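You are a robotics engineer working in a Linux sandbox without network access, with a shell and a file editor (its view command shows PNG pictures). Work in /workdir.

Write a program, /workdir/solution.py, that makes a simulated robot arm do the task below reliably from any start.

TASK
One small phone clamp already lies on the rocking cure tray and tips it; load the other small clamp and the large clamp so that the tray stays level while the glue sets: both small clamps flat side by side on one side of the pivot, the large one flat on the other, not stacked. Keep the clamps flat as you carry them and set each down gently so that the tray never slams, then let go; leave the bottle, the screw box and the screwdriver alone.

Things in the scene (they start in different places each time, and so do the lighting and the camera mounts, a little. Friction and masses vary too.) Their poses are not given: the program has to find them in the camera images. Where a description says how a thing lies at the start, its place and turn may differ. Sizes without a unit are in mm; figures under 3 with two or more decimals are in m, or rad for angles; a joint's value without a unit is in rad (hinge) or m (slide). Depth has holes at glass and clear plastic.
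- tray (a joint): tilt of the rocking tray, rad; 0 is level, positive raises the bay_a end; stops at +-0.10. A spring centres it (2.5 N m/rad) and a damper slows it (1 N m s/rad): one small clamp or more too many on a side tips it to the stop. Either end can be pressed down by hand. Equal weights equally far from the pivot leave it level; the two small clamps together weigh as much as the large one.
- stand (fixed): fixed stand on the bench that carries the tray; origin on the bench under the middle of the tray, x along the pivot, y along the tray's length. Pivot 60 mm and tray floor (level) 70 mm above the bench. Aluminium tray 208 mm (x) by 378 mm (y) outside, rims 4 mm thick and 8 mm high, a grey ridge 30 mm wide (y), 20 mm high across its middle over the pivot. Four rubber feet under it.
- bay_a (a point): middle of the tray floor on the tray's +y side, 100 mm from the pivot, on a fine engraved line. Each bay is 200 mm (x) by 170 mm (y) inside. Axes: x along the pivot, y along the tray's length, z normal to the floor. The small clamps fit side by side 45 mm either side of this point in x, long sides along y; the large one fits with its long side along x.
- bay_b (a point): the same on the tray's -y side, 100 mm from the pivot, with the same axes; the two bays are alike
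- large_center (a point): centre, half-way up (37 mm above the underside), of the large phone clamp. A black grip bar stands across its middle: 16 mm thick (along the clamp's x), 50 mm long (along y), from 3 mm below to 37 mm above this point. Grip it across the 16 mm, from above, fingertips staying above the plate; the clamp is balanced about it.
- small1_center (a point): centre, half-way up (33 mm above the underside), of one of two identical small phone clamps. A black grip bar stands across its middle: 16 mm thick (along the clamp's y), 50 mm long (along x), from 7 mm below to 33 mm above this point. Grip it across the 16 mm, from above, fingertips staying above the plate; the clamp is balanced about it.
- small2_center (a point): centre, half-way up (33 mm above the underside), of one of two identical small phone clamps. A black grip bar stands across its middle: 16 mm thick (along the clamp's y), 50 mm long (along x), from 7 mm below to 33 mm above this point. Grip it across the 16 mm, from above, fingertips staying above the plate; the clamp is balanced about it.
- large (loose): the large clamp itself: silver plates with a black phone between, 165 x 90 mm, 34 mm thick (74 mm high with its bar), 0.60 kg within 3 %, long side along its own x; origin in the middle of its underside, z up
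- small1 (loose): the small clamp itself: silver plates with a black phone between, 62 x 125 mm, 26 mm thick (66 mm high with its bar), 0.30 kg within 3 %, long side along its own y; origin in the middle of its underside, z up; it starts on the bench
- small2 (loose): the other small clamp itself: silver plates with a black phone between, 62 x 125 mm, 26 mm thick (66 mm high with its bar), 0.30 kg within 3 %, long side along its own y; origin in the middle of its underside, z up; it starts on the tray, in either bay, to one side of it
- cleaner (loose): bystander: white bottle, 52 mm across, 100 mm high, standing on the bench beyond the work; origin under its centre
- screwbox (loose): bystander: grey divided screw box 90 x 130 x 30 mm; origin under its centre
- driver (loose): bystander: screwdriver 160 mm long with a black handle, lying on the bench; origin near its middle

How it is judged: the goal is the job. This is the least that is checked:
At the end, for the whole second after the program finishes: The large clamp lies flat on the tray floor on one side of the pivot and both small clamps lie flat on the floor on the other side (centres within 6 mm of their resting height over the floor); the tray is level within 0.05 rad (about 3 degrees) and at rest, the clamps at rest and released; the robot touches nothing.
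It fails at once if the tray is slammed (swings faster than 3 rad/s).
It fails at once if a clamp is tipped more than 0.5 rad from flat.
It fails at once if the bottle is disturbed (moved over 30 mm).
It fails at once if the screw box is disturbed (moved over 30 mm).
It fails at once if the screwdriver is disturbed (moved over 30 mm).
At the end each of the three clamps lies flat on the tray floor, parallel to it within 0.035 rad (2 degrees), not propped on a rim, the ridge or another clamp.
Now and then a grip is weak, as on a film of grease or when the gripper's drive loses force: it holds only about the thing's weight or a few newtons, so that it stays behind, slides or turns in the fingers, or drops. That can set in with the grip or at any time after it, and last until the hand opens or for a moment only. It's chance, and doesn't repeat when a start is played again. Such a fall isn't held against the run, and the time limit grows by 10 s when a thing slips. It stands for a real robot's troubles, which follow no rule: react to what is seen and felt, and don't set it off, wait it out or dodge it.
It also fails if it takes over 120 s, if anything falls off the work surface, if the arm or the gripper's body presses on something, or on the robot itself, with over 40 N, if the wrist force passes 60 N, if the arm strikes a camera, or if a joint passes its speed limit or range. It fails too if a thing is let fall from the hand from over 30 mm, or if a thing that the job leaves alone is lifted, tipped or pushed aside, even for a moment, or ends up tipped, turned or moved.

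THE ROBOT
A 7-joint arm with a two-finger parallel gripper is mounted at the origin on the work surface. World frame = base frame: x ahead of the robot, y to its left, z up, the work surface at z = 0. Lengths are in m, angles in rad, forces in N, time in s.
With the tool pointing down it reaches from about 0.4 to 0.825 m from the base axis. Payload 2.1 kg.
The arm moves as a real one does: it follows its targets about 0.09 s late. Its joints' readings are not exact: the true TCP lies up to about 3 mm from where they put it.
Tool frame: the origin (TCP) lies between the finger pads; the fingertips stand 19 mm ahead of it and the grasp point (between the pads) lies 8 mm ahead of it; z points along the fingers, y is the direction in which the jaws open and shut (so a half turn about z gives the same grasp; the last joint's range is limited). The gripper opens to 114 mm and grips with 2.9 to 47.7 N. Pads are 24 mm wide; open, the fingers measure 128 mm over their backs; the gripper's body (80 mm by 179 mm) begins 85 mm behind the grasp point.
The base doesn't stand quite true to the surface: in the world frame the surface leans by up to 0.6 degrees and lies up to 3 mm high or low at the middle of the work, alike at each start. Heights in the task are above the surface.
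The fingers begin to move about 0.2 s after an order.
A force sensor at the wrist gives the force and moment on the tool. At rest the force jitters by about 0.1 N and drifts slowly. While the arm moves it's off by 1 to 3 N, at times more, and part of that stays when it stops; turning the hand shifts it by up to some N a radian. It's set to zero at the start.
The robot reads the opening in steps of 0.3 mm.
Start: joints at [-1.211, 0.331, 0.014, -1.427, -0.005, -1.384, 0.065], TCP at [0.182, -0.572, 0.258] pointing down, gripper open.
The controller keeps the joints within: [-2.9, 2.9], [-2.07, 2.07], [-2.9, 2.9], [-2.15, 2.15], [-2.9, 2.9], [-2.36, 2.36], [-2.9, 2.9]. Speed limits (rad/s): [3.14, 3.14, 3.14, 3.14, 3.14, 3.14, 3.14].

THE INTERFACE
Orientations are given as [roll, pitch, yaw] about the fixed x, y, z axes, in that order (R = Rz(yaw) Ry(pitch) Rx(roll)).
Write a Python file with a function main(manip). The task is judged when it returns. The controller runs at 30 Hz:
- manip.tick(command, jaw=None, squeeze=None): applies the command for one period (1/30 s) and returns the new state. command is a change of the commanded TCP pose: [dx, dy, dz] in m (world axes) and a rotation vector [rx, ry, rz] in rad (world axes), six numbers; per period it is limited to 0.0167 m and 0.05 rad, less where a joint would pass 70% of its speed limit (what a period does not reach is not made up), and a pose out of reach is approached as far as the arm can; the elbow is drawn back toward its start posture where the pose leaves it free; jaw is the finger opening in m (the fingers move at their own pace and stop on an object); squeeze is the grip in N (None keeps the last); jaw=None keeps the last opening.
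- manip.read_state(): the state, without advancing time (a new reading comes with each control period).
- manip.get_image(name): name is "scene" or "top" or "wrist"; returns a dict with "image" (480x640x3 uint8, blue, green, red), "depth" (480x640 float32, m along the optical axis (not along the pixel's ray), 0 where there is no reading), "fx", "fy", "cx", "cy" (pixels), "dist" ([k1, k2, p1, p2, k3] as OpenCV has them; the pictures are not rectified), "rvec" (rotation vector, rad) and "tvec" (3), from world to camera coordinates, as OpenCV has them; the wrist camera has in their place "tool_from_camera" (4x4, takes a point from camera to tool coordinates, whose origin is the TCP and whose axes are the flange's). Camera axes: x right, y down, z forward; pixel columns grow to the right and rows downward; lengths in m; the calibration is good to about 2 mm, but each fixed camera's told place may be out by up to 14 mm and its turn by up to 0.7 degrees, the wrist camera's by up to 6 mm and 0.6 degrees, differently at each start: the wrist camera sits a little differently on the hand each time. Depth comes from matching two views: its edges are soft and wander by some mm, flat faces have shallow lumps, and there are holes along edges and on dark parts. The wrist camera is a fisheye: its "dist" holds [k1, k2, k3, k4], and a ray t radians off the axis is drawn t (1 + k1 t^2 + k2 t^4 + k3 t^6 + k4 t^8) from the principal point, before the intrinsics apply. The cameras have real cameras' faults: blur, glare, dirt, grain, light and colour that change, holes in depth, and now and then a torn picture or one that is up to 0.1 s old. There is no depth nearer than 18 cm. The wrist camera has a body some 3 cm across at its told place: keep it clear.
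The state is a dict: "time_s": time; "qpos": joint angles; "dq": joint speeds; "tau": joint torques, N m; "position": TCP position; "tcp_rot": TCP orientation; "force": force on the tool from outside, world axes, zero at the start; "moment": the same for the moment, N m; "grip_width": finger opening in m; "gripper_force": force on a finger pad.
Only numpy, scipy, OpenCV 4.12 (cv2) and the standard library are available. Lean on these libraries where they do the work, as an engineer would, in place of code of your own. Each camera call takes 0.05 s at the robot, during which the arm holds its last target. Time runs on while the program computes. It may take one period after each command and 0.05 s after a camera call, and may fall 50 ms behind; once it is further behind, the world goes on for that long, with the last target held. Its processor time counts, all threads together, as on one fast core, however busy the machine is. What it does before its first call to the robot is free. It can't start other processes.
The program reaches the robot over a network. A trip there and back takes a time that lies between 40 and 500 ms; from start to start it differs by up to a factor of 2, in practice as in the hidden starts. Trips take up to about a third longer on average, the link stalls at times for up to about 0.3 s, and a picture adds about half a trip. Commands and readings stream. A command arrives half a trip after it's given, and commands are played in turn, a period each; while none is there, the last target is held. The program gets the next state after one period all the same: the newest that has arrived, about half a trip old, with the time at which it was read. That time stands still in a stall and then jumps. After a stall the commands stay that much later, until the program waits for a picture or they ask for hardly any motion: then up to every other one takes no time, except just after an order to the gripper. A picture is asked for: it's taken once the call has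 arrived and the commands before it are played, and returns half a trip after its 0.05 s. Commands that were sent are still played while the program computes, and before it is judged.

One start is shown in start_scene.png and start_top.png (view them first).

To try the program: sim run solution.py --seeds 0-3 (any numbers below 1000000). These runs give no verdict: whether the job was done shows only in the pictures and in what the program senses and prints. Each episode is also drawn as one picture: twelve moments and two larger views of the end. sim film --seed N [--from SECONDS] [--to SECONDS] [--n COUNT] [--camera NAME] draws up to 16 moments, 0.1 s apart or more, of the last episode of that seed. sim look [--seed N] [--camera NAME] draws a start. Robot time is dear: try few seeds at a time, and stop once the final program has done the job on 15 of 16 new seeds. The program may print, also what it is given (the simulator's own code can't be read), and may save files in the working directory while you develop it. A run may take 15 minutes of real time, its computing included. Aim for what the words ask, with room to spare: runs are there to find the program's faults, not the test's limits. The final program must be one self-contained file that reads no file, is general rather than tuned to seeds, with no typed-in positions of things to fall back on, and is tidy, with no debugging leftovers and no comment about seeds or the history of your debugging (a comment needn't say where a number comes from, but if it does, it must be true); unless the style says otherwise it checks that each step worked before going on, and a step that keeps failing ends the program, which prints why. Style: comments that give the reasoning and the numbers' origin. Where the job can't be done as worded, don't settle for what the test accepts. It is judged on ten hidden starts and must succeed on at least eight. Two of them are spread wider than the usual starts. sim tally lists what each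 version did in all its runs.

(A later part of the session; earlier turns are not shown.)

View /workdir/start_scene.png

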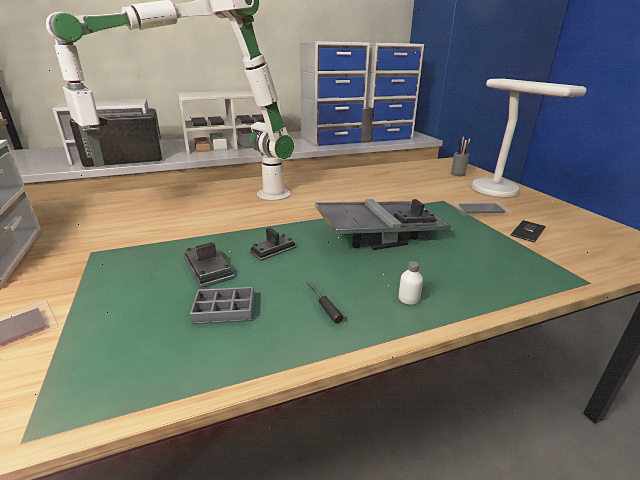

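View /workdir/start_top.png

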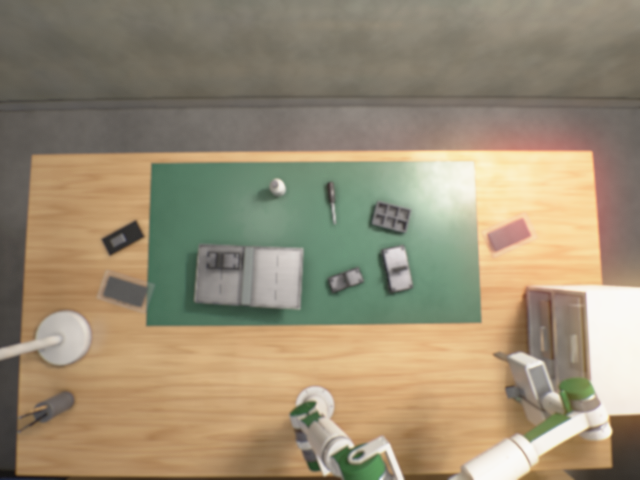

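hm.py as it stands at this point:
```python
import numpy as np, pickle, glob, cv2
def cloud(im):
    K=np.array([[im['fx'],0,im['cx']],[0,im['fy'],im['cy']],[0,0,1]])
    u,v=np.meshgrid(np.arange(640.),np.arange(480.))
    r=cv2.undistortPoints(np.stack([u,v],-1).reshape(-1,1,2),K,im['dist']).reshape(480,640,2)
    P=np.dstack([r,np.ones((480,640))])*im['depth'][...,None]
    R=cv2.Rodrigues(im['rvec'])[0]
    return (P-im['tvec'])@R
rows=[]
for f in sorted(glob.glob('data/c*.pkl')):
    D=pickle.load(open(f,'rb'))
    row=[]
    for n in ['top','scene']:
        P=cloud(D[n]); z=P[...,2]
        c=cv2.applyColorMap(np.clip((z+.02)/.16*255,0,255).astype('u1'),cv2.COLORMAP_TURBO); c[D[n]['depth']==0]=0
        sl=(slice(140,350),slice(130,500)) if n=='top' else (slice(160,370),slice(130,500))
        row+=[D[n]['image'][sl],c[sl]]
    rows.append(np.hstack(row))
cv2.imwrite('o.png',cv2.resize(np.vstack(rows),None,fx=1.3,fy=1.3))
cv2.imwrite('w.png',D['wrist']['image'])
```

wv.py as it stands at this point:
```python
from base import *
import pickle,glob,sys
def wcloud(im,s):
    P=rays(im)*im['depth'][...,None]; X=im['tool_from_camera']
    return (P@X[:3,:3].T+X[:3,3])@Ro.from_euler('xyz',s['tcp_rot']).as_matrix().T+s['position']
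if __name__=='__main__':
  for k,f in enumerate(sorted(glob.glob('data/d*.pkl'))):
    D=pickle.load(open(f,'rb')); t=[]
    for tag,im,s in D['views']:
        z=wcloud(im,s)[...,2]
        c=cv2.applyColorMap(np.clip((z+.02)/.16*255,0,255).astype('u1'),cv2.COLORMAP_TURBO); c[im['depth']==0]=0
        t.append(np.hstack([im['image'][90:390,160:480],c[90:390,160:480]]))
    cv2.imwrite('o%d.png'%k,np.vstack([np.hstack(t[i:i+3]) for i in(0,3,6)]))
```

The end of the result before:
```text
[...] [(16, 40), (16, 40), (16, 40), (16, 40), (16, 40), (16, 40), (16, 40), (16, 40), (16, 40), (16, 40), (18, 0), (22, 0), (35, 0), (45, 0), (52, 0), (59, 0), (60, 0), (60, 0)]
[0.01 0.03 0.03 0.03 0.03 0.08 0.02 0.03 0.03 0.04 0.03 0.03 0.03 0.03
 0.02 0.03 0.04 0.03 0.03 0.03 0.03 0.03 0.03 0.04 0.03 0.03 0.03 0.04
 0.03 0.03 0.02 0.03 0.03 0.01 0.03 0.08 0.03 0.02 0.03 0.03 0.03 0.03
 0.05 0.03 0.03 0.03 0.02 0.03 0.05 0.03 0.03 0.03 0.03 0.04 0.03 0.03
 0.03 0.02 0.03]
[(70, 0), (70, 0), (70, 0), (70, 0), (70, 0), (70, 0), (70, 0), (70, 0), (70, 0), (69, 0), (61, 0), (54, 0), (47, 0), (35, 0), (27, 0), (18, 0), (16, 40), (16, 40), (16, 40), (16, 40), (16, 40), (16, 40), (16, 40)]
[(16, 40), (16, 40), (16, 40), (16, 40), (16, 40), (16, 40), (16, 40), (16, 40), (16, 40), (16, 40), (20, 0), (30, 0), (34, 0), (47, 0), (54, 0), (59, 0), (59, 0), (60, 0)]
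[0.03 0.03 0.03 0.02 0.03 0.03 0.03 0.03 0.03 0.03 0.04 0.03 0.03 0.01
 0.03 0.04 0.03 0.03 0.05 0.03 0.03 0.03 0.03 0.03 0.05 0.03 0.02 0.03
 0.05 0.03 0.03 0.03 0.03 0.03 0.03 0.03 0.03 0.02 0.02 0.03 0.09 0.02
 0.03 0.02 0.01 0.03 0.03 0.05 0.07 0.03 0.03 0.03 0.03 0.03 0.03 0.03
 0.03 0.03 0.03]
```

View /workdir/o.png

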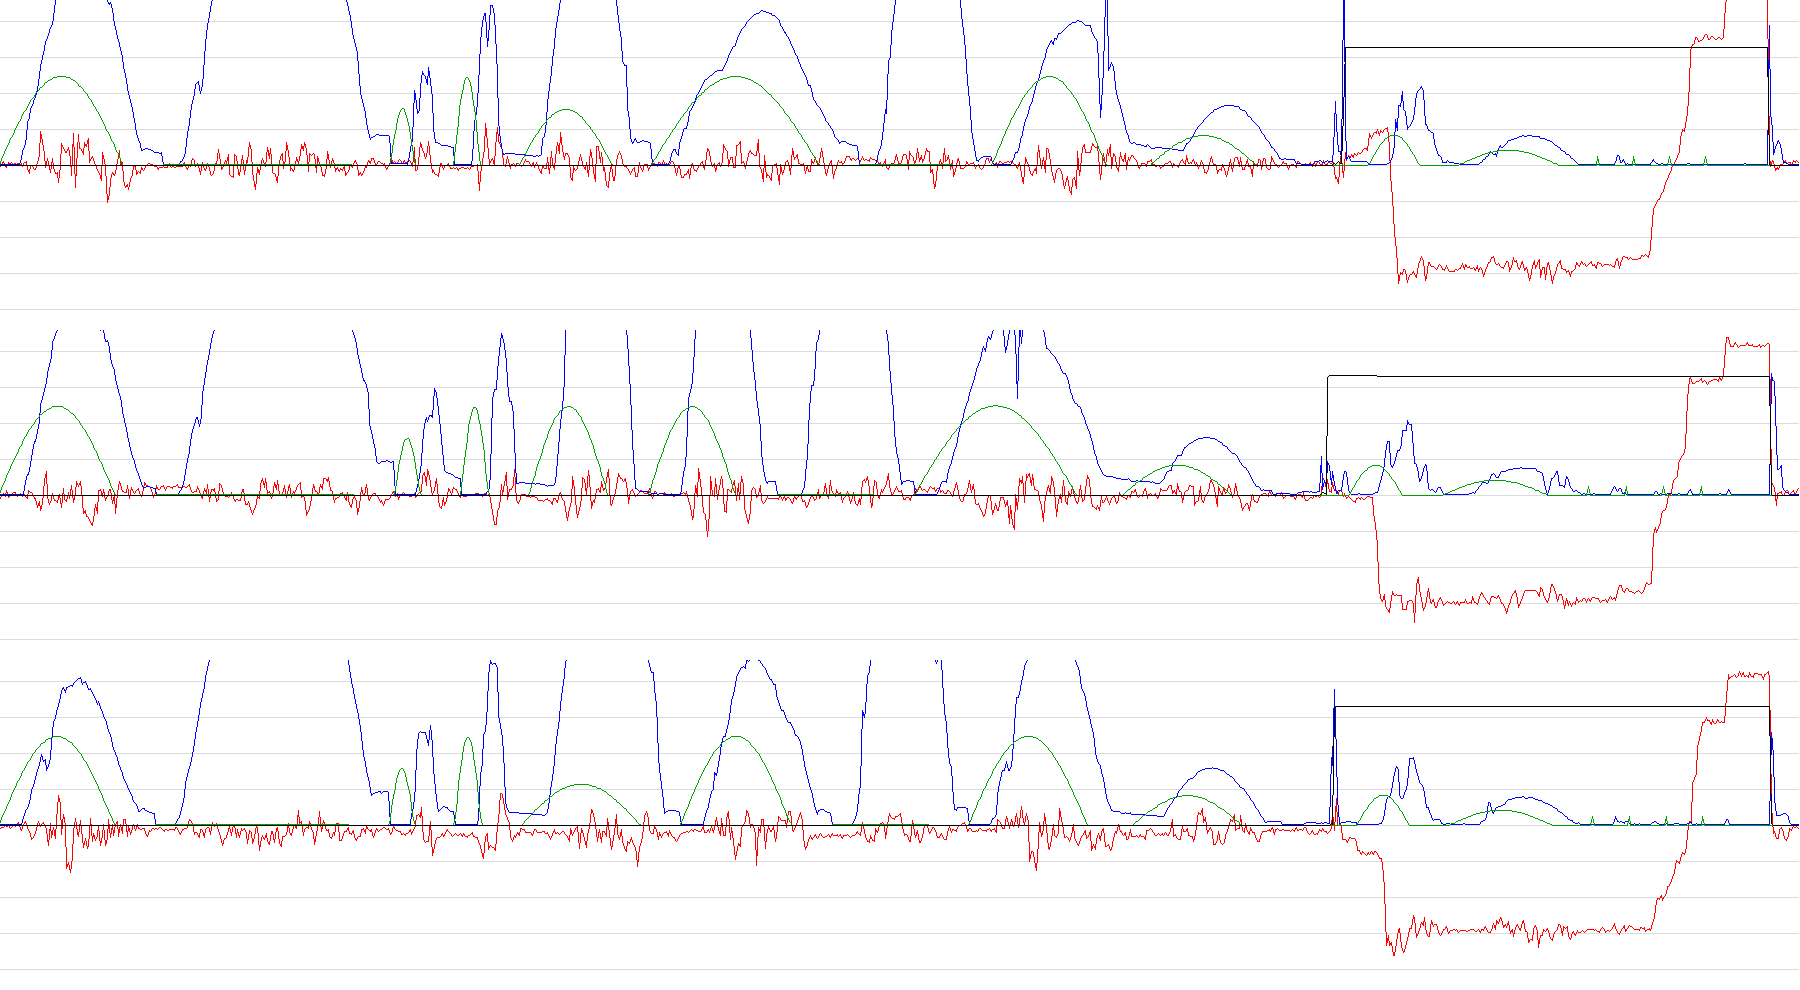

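```bash
cd /workdir; cat > p1.py <<'E'
"""Load the rocking cure tray so that it ends level.

The top camera finds things roughly. The wrist camera's depth then gives their
poses, by fitting box models of the stated sizes. Only depth is used, since it
hardly changes with the light. The program then repeats: look at the tray, take a
clamp that is not yet seated, carry it over, ride the tray down with it until the
wrist no longer feels its weight, and let go. A clamp that slips is found again
and handled like any other.

Poses are 4x4 matrices in the world frame; units are m, rad, N and s.
Clamp frame: origin under the middle, x along the grip bar, y along the long side
(the jaws' direction, for both sizes). Tray frame: origin on the pivot, x along it,
y along the tray; it tilts with the tray.
"""
from collections import deque, namedtuple

import cv2
import numpy as np
from scipy.optimize import least_squares
from scipy.spatial.transform import Rotation

# ---- Sizes and physics, from the task description ----
BAR_WIDTH, BAR_LENGTH, BAR_HEIGHT = 0.016, 0.050, 0.040
TRAY_WIDTH, TRAY_LENGTH = 0.208, 0.378
FLOOR = 0.010                   # tray floor above the pivot: 70 mm less 60 mm
BAY_Y, SLOT_X = 0.100, 0.045
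BAY_HALF_X, BAY_HALF_Y = 0.100, 0.085
SPRING, TILT_STOP = 2.5, 0.10
TALLEST = 0.100                 # the bottle; the tray's raised rim reaches 97 mm
FINGERTIP = 0.019               # ahead of the TCP
WRIST_JOINT_LIMIT = 2.9
PERIOD = 1 / 30

Kind = namedtuple("Kind", "name width length thickness weight")
LARGE = Kind("large", 0.090, 0.165, 0.034, 0.60 * 9.81)
SMALL = Kind("small", 0.062, 0.125, 0.026, 0.30 * 9.81)
Clamp = namedtuple("Clamp", "kind pose")
View = namedtuple("View", "points eye")     # world points and where they were seen from

# Boxes are (centre, half sizes). The floor's thickness is not given and hardly
# matters from above; it is taken to be that of the rims.
TRAY_BOXES = np.array(
    [[(0, 0, FLOOR - 0.002), (TRAY_WIDTH / 2, TRAY_LENGTH / 2, 0.002)],
     [(0, 0, FLOOR + 0.010), (BAY_HALF_X, 0.015, 0.010)]]
    + [[(s * 0.102, 0, FLOOR + 0.004), (0.002, TRAY_LENGTH / 2, 0.004)] for s in (-1, 1)]
    + [[(0, s * 0.187, FLOOR + 0.004), (TRAY_WIDTH / 2, 0.002, 0.004)] for s in (-1, 1)])

# The searched region covers the arm's reach in front of it, in cells about as
# wide as a pixel of the top camera on the bench (1.2 m / 332 px).
REGION_LOW, REGION_HIGH, CELL = np.array([0.15, -0.75]), np.array([0.90, 0.75]), 0.004


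class Failure(Exception):
    """The job cannot go on; the message says why."""


class Setback(Exception):
    """A step did not work, but is worth trying again after a fresh look."""


# ---------------------------------------------------------------- geometry

def make_pose(position=(0, 0, 0), rotvec=(0, 0, 0)):
    pose = np.eye(4)
    pose[:3, :3] = Rotation.from_rotvec(rotvec).as_matrix()
    pose[:3, 3] = position
    return pose


inverse = np.linalg.inv
HALF_TURN = make_pose(rotvec=(0, 0, np.pi))     # maps clamps, tray and jaws onto themselves
FLIP = make_pose(rotvec=(np.pi, 0, 0))          # z up to z along the fingers


def transform(pose, points):
    return points @ pose[:3, :3].T + pose[:3, 3]


def rotvec_of(pose):
    return Rotation.from_matrix(pose[:3, :3]).as_rotvec()


def yaw_of(pose):
    return np.arctan2(pose[1, 0], pose[0, 0])


def lean_of(pose):
    """Angle between the pose's z axis and the z axis it is expressed in."""
    return np.arccos(np.clip(pose[2, 2], -1, 1))


def tilt_of(tray):
    """Positive when the tray's +y end is raised."""
    return np.arcsin(tray[2, 1])


def wrap(angle, period=2 * np.pi):
    return (angle + period / 2) % period - period / 2


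def raised(pose, height):
    return make_pose((0, 0, height)) @ pose


def clamp_boxes(kind):
    plate = (kind.width / 2, kind.length / 2, kind.thickness / 2)
    bar = (BAR_LENGTH / 2, BAR_WIDTH / 2, BAR_HEIGHT / 2)
    return np.array([[(0, 0, plate[2]), plate], [(0, 0, kind.thickness + bar[2]), bar]])


def surface_distance(boxes, points):
    """Signed distance from each point to a union of boxes."""
    q = np.abs(points.T - boxes[:, 0, :, None]) - boxes[:, 1, :, None]
    outside = np.sqrt((np.maximum(q, 0) ** 2).sum(axis=1))
    return (outside + np.minimum(q.max(axis=1), 0)).min(axis=0)


# -------------------------------------------------------------- perception

def camera_points(picture):
    """Depth picture to points in the camera frame."""
    fisheye = "tool_from_camera" in picture
    depth = picture["depth"]
    rows, cols = np.nonzero(depth)
    pixels = np.stack([cols, rows], axis=1).astype(float)
    if fisheye:
        # Beyond 1.1 rad off the axis the bench is seen at a glancing angle, and every
        # other pixel still gives a point each 2 mm or so at the working distance.
        keep = np.hypot(cols - picture["cx"], rows - picture["cy"]) < 1.1 * picture["fx"]
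        keep &= (rows + cols) % 2 == 0
        rows, cols, pixels = rows[keep], cols[keep], pixels[keep]
    if len(pixels) == 0:
        return np.empty((0, 3))
    matrix = np.array([[picture["fx"], 0, picture["cx"]], [0, picture["fy"], picture["cy"]], [0, 0, 1]])
    undistort = cv2.fisheye.undistortPoints if fisheye else cv2.undistortPoints
    rays = undistort(pixels[:, None], matrix, np.asarray(picture["dist"], float))[:, 0]
    return np.c_[rays, np.ones(len(rays))] * depth[rows, cols, None]


def in_region(points):
    """Drop what is off the bench or above two stacked clamps on the tray (the arm)."""
    inside = np.all((points[:, :2] > REGION_LOW) & (points[:, :2] < REGION_HIGH), axis=1)
    return points[inside & (points[:, 2] > -0.05) & (points[:, 2] < 0.24)]


def thin_out(points, count):
    if len(points) <= count:
        return points
    return points[np.random.default_rng(0).choice(len(points), count, replace=False)]


def fit_plane(points):
    """Coefficients of z = a x + b y + c for the plane most of the points lie on."""
    points = thin_out(points, 1500)
    design = np.c_[points[:, :2], np.ones(len(points))]
    return least_squares(lambda c: design @ c - points[:, 2], [0, 0, np.median(points[:, 2])],
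                         jac=lambda c: design, loss="cauchy", f_scale=0.003).x


def top_view(picture):
    """The top camera's points, with the bench put at z = 0 to undo its height and tilt error."""
    world_from_camera = inverse(make_pose(np.ravel(picture["tvec"]), np.ravel(picture["rvec"])))
    points = in_region(transform(world_from_camera, camera_points(picture)))
    if len(points) < 1000:
        raise Setback("the top camera gave no depth")
    a, b, c = fit_plane(points)
    points[:, 2] -= points[:, :2] @ (a, b) + c
    return View(points, world_from_camera[:3, 3])


def wrist_view(picture, tool, correction):
    tool_from_camera = correction @ picture["tool_from_camera"]
    points = transform(tool_from_camera, camera_points(picture))
    on_hand = np.all(np.abs(points[:, :2]) < (0.03, 0.08), axis=1) & (points[:, 2] < FINGERTIP + 0.004)
    return View(in_region(transform(tool, points[~on_hand])), (tool @ tool_from_camera)[:3, 3])


def disc(diameter):
    size = int(diameter / CELL) | 1
    return cv2.getStructuringElement(cv2.MORPH_ELLIPSE, (size, size))


def height_map(points):
    heights = np.zeros(((REGION_HIGH - REGION_LOW) / CELL + 1).astype(int), np.float32)
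    np.maximum.at(heights, tuple(((points[:, :2] - REGION_LOW) / CELL).astype(int).T), points[:, 2])
    return cv2.morphologyEx(heights, cv2.MORPH_CLOSE, np.ones((3, 3)))


def rectangles(mask, least_width):
    """(centre, direction of the long side, length) of each blob, biggest first."""
    mask = cv2.morphologyEx(mask.astype(np.uint8), cv2.MORPH_OPEN, disc(least_width))
    contours, _ = cv2.findContours(mask, cv2.RETR_EXTERNAL, cv2.CHAIN_APPROX_SIMPLE)
    for contour in sorted(contours, key=cv2.contourArea, reverse=True):
        centre, (along, across), degrees = cv2.minAreaRect(np.ascontiguousarray(contour[..., ::-1]))
        direction = np.radians(degrees) + (np.pi / 2 if across > along else 0)
        yield REGION_LOW + (np.array(centre) + 0.5) * CELL, direction, (max(along, across) + 1) * CELL


def pose_on_face(view, centre, yaw, width, length):
    """Pose lying on the flat face that fills this rectangle; None if too little is seen."""
    flat = make_pose((*centre, 0), (0, 0, yaw))
    local = transform(inverse(flat), view.points)
    local = local[np.all(np.abs(local[:, :2]) < (width / 2, length / 2), axis=1)]
    if len(local) < 50:
        return None
    a, b, c = fit_plane(local)
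    return flat @ make_pose((0, 0, c), (np.arctan(b), -np.arctan(a), 0))


def fit_boxes(view, boxes, pose, gates):
    """Refine a pose, each round on the points within the next gate of the model."""
    reach = (np.abs(boxes[:, 0]) + boxes[:, 1]).max(axis=0) + gates[0] + 0.01
    points = view.points[np.all(np.abs(transform(inverse(pose), view.points)) < reach, axis=1)]
    points = thin_out(points, 6000)
    for gate in gates:
        local = transform(inverse(pose), points)
        # Points level with the underside belong to what the thing stands on.
        local = local[(np.abs(surface_distance(boxes, local)) < gate) & (local[:, 2] > 0.005)]
        if len(local) < 50:
            break
        step = least_squares(lambda x: surface_distance(boxes, transform(make_pose(x[:3], x[3:]), local)),
                             np.zeros(6), loss="cauchy", f_scale=gate / 3, x_scale=[1, 1, 1, 15, 15, 15],
                             xtol=1e-3, ftol=1e-4, max_nfev=15).x
        pose = pose @ inverse(make_pose(step[:3], step[3:]))
    return pose


def face_score(view, pose, width, length, height, tolerance):
    """Of the rays that reach a supposed top face, the share that end on it.

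    The rest pass through, which shows that the face is not there. Rays stopped
    well in front of it tell nothing. None if there are too few to judge.
    """
    local, eye = transform(inverse(pose), view.points), transform(inverse(pose), view.eye)
    local = local[local[:, 2] < min(height + tolerance, eye[2] - 0.01)]
    crossing = eye[:2] + (local[:, :2] - eye[:2]) * ((eye[2] - height) / (eye[2] - local[:, 2:]))
    margin = 0.004              # depth edges are soft by some mm
    through = local[np.all(np.abs(crossing) < (width / 2 - margin, length / 2 - margin), axis=1)]
    return np.mean(through[:, 2] > height - tolerance) if len(through) >= 8 else None


def fit_clamp(view, kind, guess):
    """The clamp near a guessed pose, or None if what is there is not one of this kind."""
    pose = fit_boxes(view, clamp_boxes(kind), guess, (0.015, 0.008, 0.005))
    plate = face_score(view, pose, kind.width, kind.length, kind.thickness, 0.010)
    # The black bar may give no depth at all, but it must not be seen through.
    bar = face_score(view, pose, BAR_LENGTH, BAR_WIDTH, kind.thickness + BAR_HEIGHT, 0.028)
    # A small plate fills only 52 % of a large one, so 85 % tells them apart.
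    found = plate is not None and plate > 0.85 and (bar is None or bar > 0.5)
    return Clamp(kind, pose) if found and lean_of(pose) < 0.7 else None


def fit_tray(view, guess, gates=(0.012, 0.006)):
    tray = fit_boxes(view, TRAY_BOXES, guess, gates)
    if (face_score(view, tray, TRAY_WIDTH, TRAY_LENGTH, FLOOR, 0.012) or 0) < 0.9:
        raise Setback("the tray's model does not match the picture")
    return tray


def find_tray(view):
    """The tray is the only broad thing above 40 mm (its low end is at 51 mm)."""
    for centre, direction, length in rectangles(height_map(view.points) > 0.040, 0.10):
        face = pose_on_face(view, centre, wrap(direction - np.pi / 2, np.pi), TRAY_WIDTH, TRAY_LENGTH)
        if face is not None and abs(length - TRAY_LENGTH) < 0.06:
            return fit_tray(view, face @ make_pose((0, 0, -FLOOR)))
    raise Setback("the tray is not to be seen")


def find_clamps(view, tray, near=None, radius=np.inf):
    """All clamps in a view, or those within a radius of a place."""
    points = view.points[view.points[:, 2] > 0.015]     # lower than any plate, higher than the bench
    points = points[surface_distance(TRAY_BOXES, transform(inverse(tray), points)) > 0.012]
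    heights = height_map(points)
    bars = heights - cv2.morphologyEx(heights, cv2.MORPH_OPEN, disc(0.03)) > BAR_HEIGHT / 2
    # Plates give the better guess; bars still tell two clamps apart that touch.
    guesses = [(c, d - np.pi / 2) for c, d, length in rectangles(heights > 0, 0.035) if length > 0.09]
    guesses += [(c, d) for c, d, length in rectangles(bars, 0.012) if 0.03 < length < 0.07]
    clamps = []
    for centre, yaw in guesses:
        if near is not None and np.linalg.norm(centre - near[:2]) > radius:
            continue
        if any(np.linalg.norm(centre - bar_top(c)[:2]) < 0.04 for c in clamps):
            continue
        around = View(view.points[np.all(np.abs(view.points[:, :2] - centre) < 0.16, axis=1)], view.eye)
        face = pose_on_face(around, centre, yaw, SMALL.width, SMALL.length)
        # Large first: the small model would also fit inside a large plate.
        for kind in (LARGE, SMALL) if face is not None else ():
            clamp = fit_clamp(around, kind, face @ make_pose((0, 0, -kind.thickness)))
            if clamp:
                clamps.append(clamp)
                break
    return clamps


def bar_top(clamp):
    return transform(clamp.pose, np.array([0, 0, clamp.kind.thickness + BAR_HEIGHT]))


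def camera_correction(tools, sightings):
    """The shift of the wrist camera that makes two sightings of one thing agree.

    Half a turn of the hand reverses the camera's sideways and tilt errors. What two
    views cannot show stays near zero, by a prior the size of the stated errors.
    """
    in_tool = [inverse(tool) @ seen for tool, seen in zip(tools, sightings)]

    def residuals(x):
        first, second = (tool @ make_pose(x[:3], x[3:]) @ seen for tool, seen in zip(tools, in_tool))
        gap = inverse(first) @ second
        return np.r_[gap[:3, 3] / 0.001, rotvec_of(gap) / 0.003, x[:3] / 0.006, x[3:] / 0.01]

    x = least_squares(residuals, np.zeros(6)).x
    return make_pose(x[:3], x[3:])
E
cat > t1.py <<'E'
from p1 import *
import pickle,glob,time
np.set_printoptions(precision=1,suppress=True,linewidth=170)
def ps(p): return np.r_[p[:3,3]*1e3,Rotation.from_matrix(p[:3,:3]).as_euler('xyz')[:2]*1e3,wrap(yaw_of(p),np.pi)*1e3]
def tool(s): return make_pose(s['position'],Rotation.from_euler('xyz',s['tcp_rot']).as_rotvec())
if __name__=='__main__':
 for f in sorted(glob.glob('data/c*.pkl')):
    D=pickle.load(open(f,'rb')); t=time.process_time(); v=top_view(D['top']); T=find_tray(v); print('tray',ps(T),[(c.kind.name,ps(c.pose)) for c in find_clamps(v,T)],time.process_time()-t)
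 for f in sorted(glob.glob('data/d*.pkl')):
    D=pickle.load(open(f,'rb')); v=top_view(D['top']); T=find_tray(v); print('\ntray',ps(T))
    V=D['views']; X=np.eye(4)
    for rep in (0,1):
        S=[]
        for tag,im,s in V:
            t=time.process_time(); v=wrist_view(im,tool(s),X)
            if tag=='tray': T=fit_tray(v,T,(.04,.02,.01,.006)); print(' TRAY',ps(T))
            if tag in('pre','grip','held'):
                g=tool(s)@make_pose((0,0,.064))@FLIP; c=fit_clamp(v,LARGE,g)
                if rep: print(tag,c and ps(inverse(tool(s)@FLIP)@c.pose),'%.2f'%(time.process_time()-t))
            else:
                cs=find_clamps(v,T); S.append([c for c in cs if c.kind is LARGE])
                if rep: print(tag,[(c.kind.name,ps(c.pose)) for c in cs],'%.2f'%(time.process_time()-t))
        if not rep:
            a,b=S[0][0].pose,S[1][0].pose
            if a[:3,0]@b[:3,0]<0:b=b@HALF_TURN
            X=camera_correction([tool(V[i][2]) for i in(0,1)],[a,b]); print('X',ps(X))
E
OMP_NUM_THREADS=1 python3 t1.py | sed 's/array//g'
```

```text
tray [517.5 162.2  63.3 -99.8 -12.  169.8] [('large', ([  547.2,  -273.8,     0.3,    11.1,   -22.3, -1564.2])), ('small', ([ 549.4,  283.1,   56.9, -116.2,   36.3,  225.8])), ('large', ([784.5, -39.9, -34.5, -12.4,   6.5, -18.8]))] 3.073697383
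tray [ 611.2   68.4   62.3 -100.1    9.4   43.8] [('small', ([  555. ,  -367.9,     7.4,   -13.8,    12.8, -1229.9])), ('small', ([ 376.9, -276.4,    2. ,  -37.9,  -70.6,  -83.5])), ('small', ([ 554.8,  161.4,   58.2, -128.9, -158.1,  154. ]))] 1.907309054999999
tray [ 451.4  173.4   62.7  -98.3   11.6 -190.4] [('large', ([ 426.4, -449. ,   -1.1,    6.2,  -15.1, 1360.8])), ('small', ([ 527.4, -107.2,   -0.7,  -30.8,   66.8,   72.9])), ('large', ([843.9, -78. , -32.6,  -3. ,  16.7, 153.2])), ('small', ([ 430.5,  283.9,   57.9,  -90.6,  -26.1, -127.3]))] 1.9830469219999998
tray [ 526.   182.8   62.8   96.2   -6.3 -150.3] [('large', ([  572.8,  -410.8,    -0.1,    -2.5,    10.7, -1537.2])), ('small', ([ 564.6,   81.6,   59.4,  106.1, -205.4,  -50. ])), ('small', ([ 507.8, -128.7,   -0.8,    9. ,  -83.7,  402.5]))] 2.6205099940000007

tray [517.5 162.2  63.3 -99.8 -12.  169.8]
 TRAY [523.9 147.3  62.5 -89.9  11.7 181.2]
 TRAY [532.7 147.5  66.2 -76.4 -23.6 189.3]
X [ 4.4  5.3  0.  -2.5  3.1 -0. ]
large [('large', ([  555.8,  -288.9,    -0.8,    -8.9,     8.3, -1545. ])), ('small', ([ 457.6, -494.1,   -1.5,    1.1,    7.4,  157.6]))] 0.81
large [('large', ([  556.3,  -288.8,    -0.8,    -9.2,     8.2, -1541.2])), ('large', ([  728.5,  -238.7,   -32.8,   -28.7,    10.8, -1481.1])), ('large', ([ 727.9, -324.1,  -34.3,   48.2,  -69.5,  208.8])), ('large', ([  701.7,  -277.5,   -33.3,   -57.6,     0.4, -1083.5])), ('large', ([ 766.7,   81. ,  -32.2,   -9.9,   -8.7, -392.1]))] 1.47
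large [('large', ([  555.9,  -288.7,    -1. ,    -9.9,     8.2, -1557.4])), ('large', ([ 730. , -244.6,  -31.9,  -44.8,   -1.1, 1125.5]))] 0.77
small [('large', ([  557.3,  -287.1,     0.2,     6.3,   -15. , -1542.7])), ('small', ([ 458.5, -491. ,   -1.3,   12.1,    7.3,  147.8]))] 0.49
Traceback (most recent call last):
  File "/workdir/t1.py", line 16, in <module>
    if tag=='tray': T=fit_tray(v,T,(.04,.02,.01,.006)); print(' TRAY',ps(T))
                      ~~~~~~~~^^^^^^^^^^^^^^^^^^^^^^^^
  File "/workdir/p1.py", line 256, in fit_tray
    raise Setback("the tray's model does not match the picture")
p1.Setback: the tray's model does not match the picture
```

```bash
cd /workdir; python3 - <<'E'
import re
s=open('p1.py').read()
def sub(a,b,new):
    global s
    i=s.index(a); j=s.index(b,i); s=s[:i]+new+s[j:]
sub('# Boxes are (centre','# The searched region','''# Things are only seen from above, so a model is a list of upright blocks with no
# underside: (centre x, centre y, half size x, half size y, top).
TRAY_BLOCKS = np.array(
    [(0, 0, TRAY_WIDTH / 2, TRAY_LENGTH / 2, FLOOR),                                # floor
     (0, 0, BAY_HALF_X, 0.015, FLOOR + 0.020)]                                      # ridge
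    + [(s * 0.102, 0, 0.002, TRAY_LENGTH / 2, FLOOR + 0.008) for s in (-1, 1)]      # side rims
    + [(0, s * 0.187, TRAY_WIDTH / 2, 0.002, FLOOR + 0.008) for s in (-1, 1)])      # end rims

''')
sub('def clamp_boxes','# -------------------------------------------------------------- perception','''def clamp_blocks(kind):
    return np.array([(0, 0, kind.width / 2, kind.length / 2, kind.thickness),
                     (0, 0, BAR_LENGTH / 2, BAR_WIDTH / 2, kind.thickness + BAR_HEIGHT)])


def surface_distance(blocks, points):
    """Signed distance from each point to a model."""
    cx, cy, hx, hy, top = blocks.T[:, :, None]
    x, y, z = np.ascontiguousarray(points.T)
    x, y, z = np.abs(x - cx) - hx, np.abs(y - cy) - hy, z - top
    outside = np.sqrt(np.maximum(x, 0) ** 2 + np.maximum(y, 0) ** 2 + np.maximum(z, 0) ** 2)
    return (outside + np.minimum(np.maximum(np.maximum(x, y), z), 0)).min(axis=0)


''')
sub('def fit_boxes','def face_score','''def fit_model(view, blocks, pose, gates, lowest):
    """Refine a pose, each round on the points within the next gate of the model.

    Points below `lowest`, in the model's frame, belong to what the thing stands on.
    """
    local = transform(inverse(pose), view.points)
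    near = np.all(np.abs(local[:, :2]) < blocks[0, 2:4] + 2 * gates[0], axis=1) & (local[:, 2] > lowest - gates[0])
    points = thin_out(view.points[near], 4000)
    for gate in gates:
        local = transform(inverse(pose), points)
        local = local[(np.abs(surface_distance(blocks, local)) < gate) & (local[:, 2] > lowest)]
        if len(local) < 50:
            break
        step = least_squares(lambda x: 1000 * surface_distance(blocks, transform(make_pose(x[:3], x[3:]), local)),
                             np.zeros(6), loss="soft_l1", f_scale=1.0, x_scale=[0.005] * 3 + [0.05] * 3,
                             ftol=1e-3, max_nfev=10).x
        pose = pose @ inverse(make_pose(step[:3], step[3:]))
    return pose


''')
s=s.replace('fit_boxes(view, clamp_boxes(kind), guess, (0.015, 0.008, 0.005))','fit_model(view, clamp_blocks(kind), guess, (0.012, 0.005), lowest=0.008)')
s=s.replace('fit_boxes(view, TRAY_BOXES, guess, gates)','fit_model(view, TRAY_BLOCKS, guess, gates, lowest=FLOOR - 0.020)').replace('TRAY_BOXES','TRAY_BLOCKS')
s=s.replace('found and lean_of(pose) < 0.7','found and lean_of(pose) < 0.7 and pose[2, 3] > -0.015')
s=s.replace('''    points = points[surface_distance(TRAY_BLOCKS, transform(inverse(tray), points)) > 0.012]
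''','''    local = transform(inverse(tray), points)
    points = points[(surface_distance(TRAY_BLOCKS, local) > 0.012) | (local[:, 2] < -0.020)]
''')
open('p1.py','w').write(s)
t=open('t1.py').read()
t=t.replace("[(c.kind.name,ps(c.pose)) for c in find_clamps(v,T)],time","time").replace('(.04,.02,.01,.006)','(.03,.012,.005)')
open('t1.py','w').write(t)
E
OMP_NUM_THREADS=1 python3 -m cProfile -s cumtime t1.py | sed 's/array//g' | head -110
```

```text
tray [521.2 163.   60.3 -98.   -3.5 188.6] 0.9204393310000001
tray [ 612.    68.5   59.4 -100.1    7.2   47.5] 0.21154246100000007
tray [ 454.7  174.2   59.4  -98.9    7.9 -198.5] 0.21837667699999974
tray [ 527.5  183.2   59.6   99.5    2.4 -156.7] 0.17609100099999964

tray [521.2 163.   60.3 -98.   -3.5 188.6]
 TRAY [524.3 147.3  62.5 -90.   11.8 178.2]
 TRAY [531.8 146.1  62.5 -91.2   6.  186.6]
X [ 4.5  5.1  0.  -2.8  4.  -0. ]
large [('large', ([  555.9,  -288.5,    -0.8,   -10.1,     7.9, -1534.4])), ('small', ([ 456.8, -494.7,   -1.2,   -0.2,    8.2,  154.2]))] 0.21
large [('large', ([  555.6,  -289. ,    -0.8,    -8.5,     8.4, -1542. ]))] 0.46
large [('large', ([  556.2,  -289.1,    -1. ,    -9. ,     9.7, -1553.9]))] 0.24
small [('large', ([  557.6,  -286.4,     0.2,     5.3,   -13.7, -1540.7])), ('small', ([ 458.1, -491.2,   -1.3,   11.1,    9.9,  147.4]))] 0.16
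 TRAY [530.8 143.3  62.4 -92.5   7.8 184. ]
tray [('large', ([  558.9,  -289.9,    -0.5,   -10. ,     2.5, -1554.2])), ('small', ([554.1, 261.4,  61.4, -84. ,   7.7, 225.1])), ('large', ([ 515.4,  332.3,   10.4, -610.5, -263.1,  248.1]))] 0.47
 TRAY [527.3 139.8  62.5 -95.3   8.9 186.9]
tray [('small', ([556.6, 259.8,  61.3, -77.9,  -1.4, 225.2]))] 0.44
pre None 0.07
grip None 0.09
held [ 11.1   2.6 -65.9  -7.7  13.4  26.3] 0.10

tray [ 527.5  183.2   59.6   99.5    2.4 -156.7]
 TRAY [ 509.8  179.6   60.3   99.1   11.3 -164. ]
 TRAY [ 514.   184.1   60.4  101.8   14.  -162.6]
X [ 7.1  0.1  0.   3.  -0.   0. ]
large [('large', ([  559.7,  -411.7,    -4.3,    -8.2,    10.7, -1518.6]))] 0.13
large [('large', ([  558.9,  -411.8,    -4.4,     8.5,   -11.5, -1514.6])), ('small', ([ 497.6, -126.7,   -0.3,   24.2,    8.5,  317.1]))] 0.25
large [('large', ([  559.6,  -412.8,    -4.5,    -8.2,     9.6, -1524.5]))] 0.14
small [('large', ([  561.4,  -413.8,    -4.5,     9.8,    -7.7, -1526.8])), ('small', ([ 498.1, -130.8,   -1.5,    9.3,   13.4,  307.7])), ('small', ([551.6,  80.2,  60.2, 117.3,   7.8, -78.3]))] 0.39
 TRAY [ 517.1  178.7   60.2  101.8   10.4 -164. ]
tray [('large', ([  559.4,  -414.4,    -3.1,   -12.5,     5.1, -1496. ])), ('small', ([550.8,  77. ,  59.7,  96.9,   3.9, -78.2]))] 0.35
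 TRAY [ 513.3  177.1   60.3  102.    11.3 -165.1]
tray [('small', ([552.8,  74. ,  59.6, 100.4,   2.9, -93.7])), ('small', ([ 493.5, -135.8,   -0.5,   -1.2,   23. ,  295.3]))] 0.30
pre None 0.06
grip [  0.6  -0.9 -69.6 -12.4  10.4  10.7] 0.06
held [  0.3   1.4 -69.7  -6.9   8.8   6.7] 0.07

tray [ 612.    68.5   59.4 -100.1    7.2   47.5]
 TRAY [605.7  78.1  62.  -87.9  13.3  33.9]
 TRAY [607.3  76.5  61.9 -91.4   4.8  34. ]
X [ 2.   1.2  0.  -5.6  3.4 -0. ]
large [('large', ([  556.1,  -363. ,    -0.9,    -6. ,    14.2, -1257.2]))] 0.25
large [('large', ([  555.4,  -363.5,    -1. ,    -5.5,    14.3, -1255.1])), ('small', ([ 373.1, -261. ,    2. ,    7.3,   22.4, -105.6]))] 0.39
large [('large', ([  556.5,  -364.5,    -0.9,    -5.1,    12.5, -1249.6]))] 0.12
small [('large', ([  560.2,  -365.7,    -1.1,    -4.3,     6.8, -1265.2])), ('small', ([ 376. , -263.3,    1.5,    8. ,   13.6,  -92.1]))] 0.21
 TRAY [608.2  76.2  61.8 -93.3  10.1  35.2]
tray [('large', ([  559. ,  -367.3,    -0.6,    -9.9,    14. , -1280. ]))] 0.33
 TRAY [605.2  73.9  61.9 -94.4  10.6  35.4]
tray [('large', ([  555.5,  -368.8,     0.2,    -9.9,     6.3, -1248.5])), ('small', ([ 373.7, -268.9,    2.8,  -16.5,   10.6,  -78.5]))] 0.37
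pre [-11.4   5.7 -64.8  -7.2  12.8 -45.5] 0.09
grip [-12.   -0.3 -65.4  -7.7  14.4  -3.7] 0.10
held [-12.6  -0.6 -65.5  -5.7  15.1  -8.5] 0.09
         2657574 function calls (2638173 primitive calls) in 20.033 seconds

   Ordered by: cumulative time

   ncalls  tottime  percall  cumtime  percall filename:lineno(function)
    510/1    0.009    0.000   20.281   20.281 {built-in method builtins.exec}
        1    0.019    0.019   20.281   20.281 t1.py:1(<module>)
       36    0.351    0.010    9.138    0.254 p1.py:272(find_clamps)
      840    0.020    0.000    8.338    0.010 _util.py:684(inner)
      840    0.064    0.000    8.315    0.010 least_squares.py:266(least_squares)
      325    0.256    0.001    8.028    0.025 p1.py:211(fit_model)
      306    0.007    0.000    8.017    0.026 p1.py:245(fit_clamp)
      840    0.012    0.000    6.636    0.008 trf.py:113(trf)
      840    0.259    0.000    6.614    0.008 trf.py:415(trf_no_bounds)
       61    1.659    0.027    4.788    0.078 p1.py:121(camera_points)
     2770    0.112    0.000    4.340    0.002 _numdiff.py:278(approx_derivative)
        7    0.011    0.002    3.979    0.568 p1.py:161(top_view)
    21534    0.076    0.000    3.846    0.000 _differentiable_functions.py:413(__call__)
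     2770    0.216    0.000    3.815    0.001 _numdiff.py:663(_dense_difference)
    23667    0.042    0.000    3.720    0.000 least_squares.py:262(__call__)
    19310    0.156    0.000    3.622    0.000 p1.py:224(<lambda>)
     4903    0.017    0.000    3.528    0.001 _differentiable_functions.py:739(jac)
    16620    0.107    0.000    3.489    0.000 _numdiff.py:871(__call__)
     4903    0.024    0.000    3.424    0.001 _differentiable_functions.py:702(_update_jac)
     4063    0.044    0.000    3.383    0.001 _differentiable_functions.py:438(__call__)
       71    0.006    0.000    3.302    0.047 __init__.py:1(<module>)
    20008    1.985    0.000    2.262    0.000 p1.py:110(surface_distance)
        7    1.733    0.248    1.733    0.248 {built-in method _pickle.load}
       54    0.156    0.003    1.683    0.031 p1.py:172(wrist_view)
    22128    1.439    0.000    1.439    0.000 p1.py:75(transform)
      168    0.077    0.000    1.435    0.009 p1.py:200(pose_on_face)
       19    0.000    0.000    1.343    0.071 p1.py:256(fit_tray)
      840    0.044    0.000    1.341    0.002 _differentiable_functions.py:533(__init__)
      631    0.782    0.001    1.316    0.002 p1.py:231(face_score)
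      175    0.005    0.000    1.246    0.007 p1.py:153(fit_plane)
    628/1    0.006    0.000    1.140    1.140 <frozen importlib._bootstrap>:1349(_find_and_load)
    626/1    0.004    0.000    1.140    1.140 <frozen importlib._bootstrap>:1304(_find_and_load_unlocked)
    599/1    0.004    0.000    1.140    1.140 <frozen importlib._bootstrap>:911(_load_unlocked)
    489/1    0.003    0.000    1.140    1.140 <frozen importlib._bootstrap_external>:1017(exec_module)
   1471/3    0.004    0.000    1.140    0.380 <frozen importlib._bootstrap>:480(_call_with_frames_removed)
        1    0.000    0.000    1.134    1.134 p1.py:1(<module>)
    65813    1.063    0.000    1.063    0.000 {method 'reduce' of 'numpy.ufunc' objects}
      378    1.018    0.003    1.022    0.003 _index_tricks_impl.py:344(__getitem__)
    17462    0.070    0.000    0.879    0.000 fromnumeric.py:89(_wrapreduction_any_all)
    13710    0.034    0.000    0.878    0.000 fromnumeric.py:2589(all)
     4914    0.013    0.000    0.822    0.000 _differentiable_functions.py:732(fun)
     4063    0.062    0.000    0.816    0.000 _util.py:1203(wrapper)
     7859    0.018    0.000    0.771    0.000 _differentiable_functions.py:696(_update_fun)
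     4063    0.479    0.000    0.746    0.000 _decomp_svd.py:16(svd)
    20885    0.513    0.000    0.678    0.000 p1.py:63(make_pose)
   499/98    0.001    0.000    0.667    0.007 {built-in method builtins.__import__}
  499/227    0.002    0.000    0.648    0.003 <frozen importlib._bootstrap>:1398(_handle_fromlist)
    36403    0.584    0.000    0.584    0.000 {method 'astype' of 'numpy.nd' objects}
        7    0.001    0.000    0.578    0.083 p1.py:263(find_tray)
        1    0.000    0.000    0.577    0.577 _optimize.py:1(<module>)
     7716    0.011    0.000    0.558    0.000 fromnumeric.py:51(_wrapfunc)
       61    0.000    0.000    0.523    0.009 fromnumeric.py:2018(nonzero)
       61    0.522    0.009    0.522    0.009 {method 'nonzero' of 'numpy.nd' objects}
```

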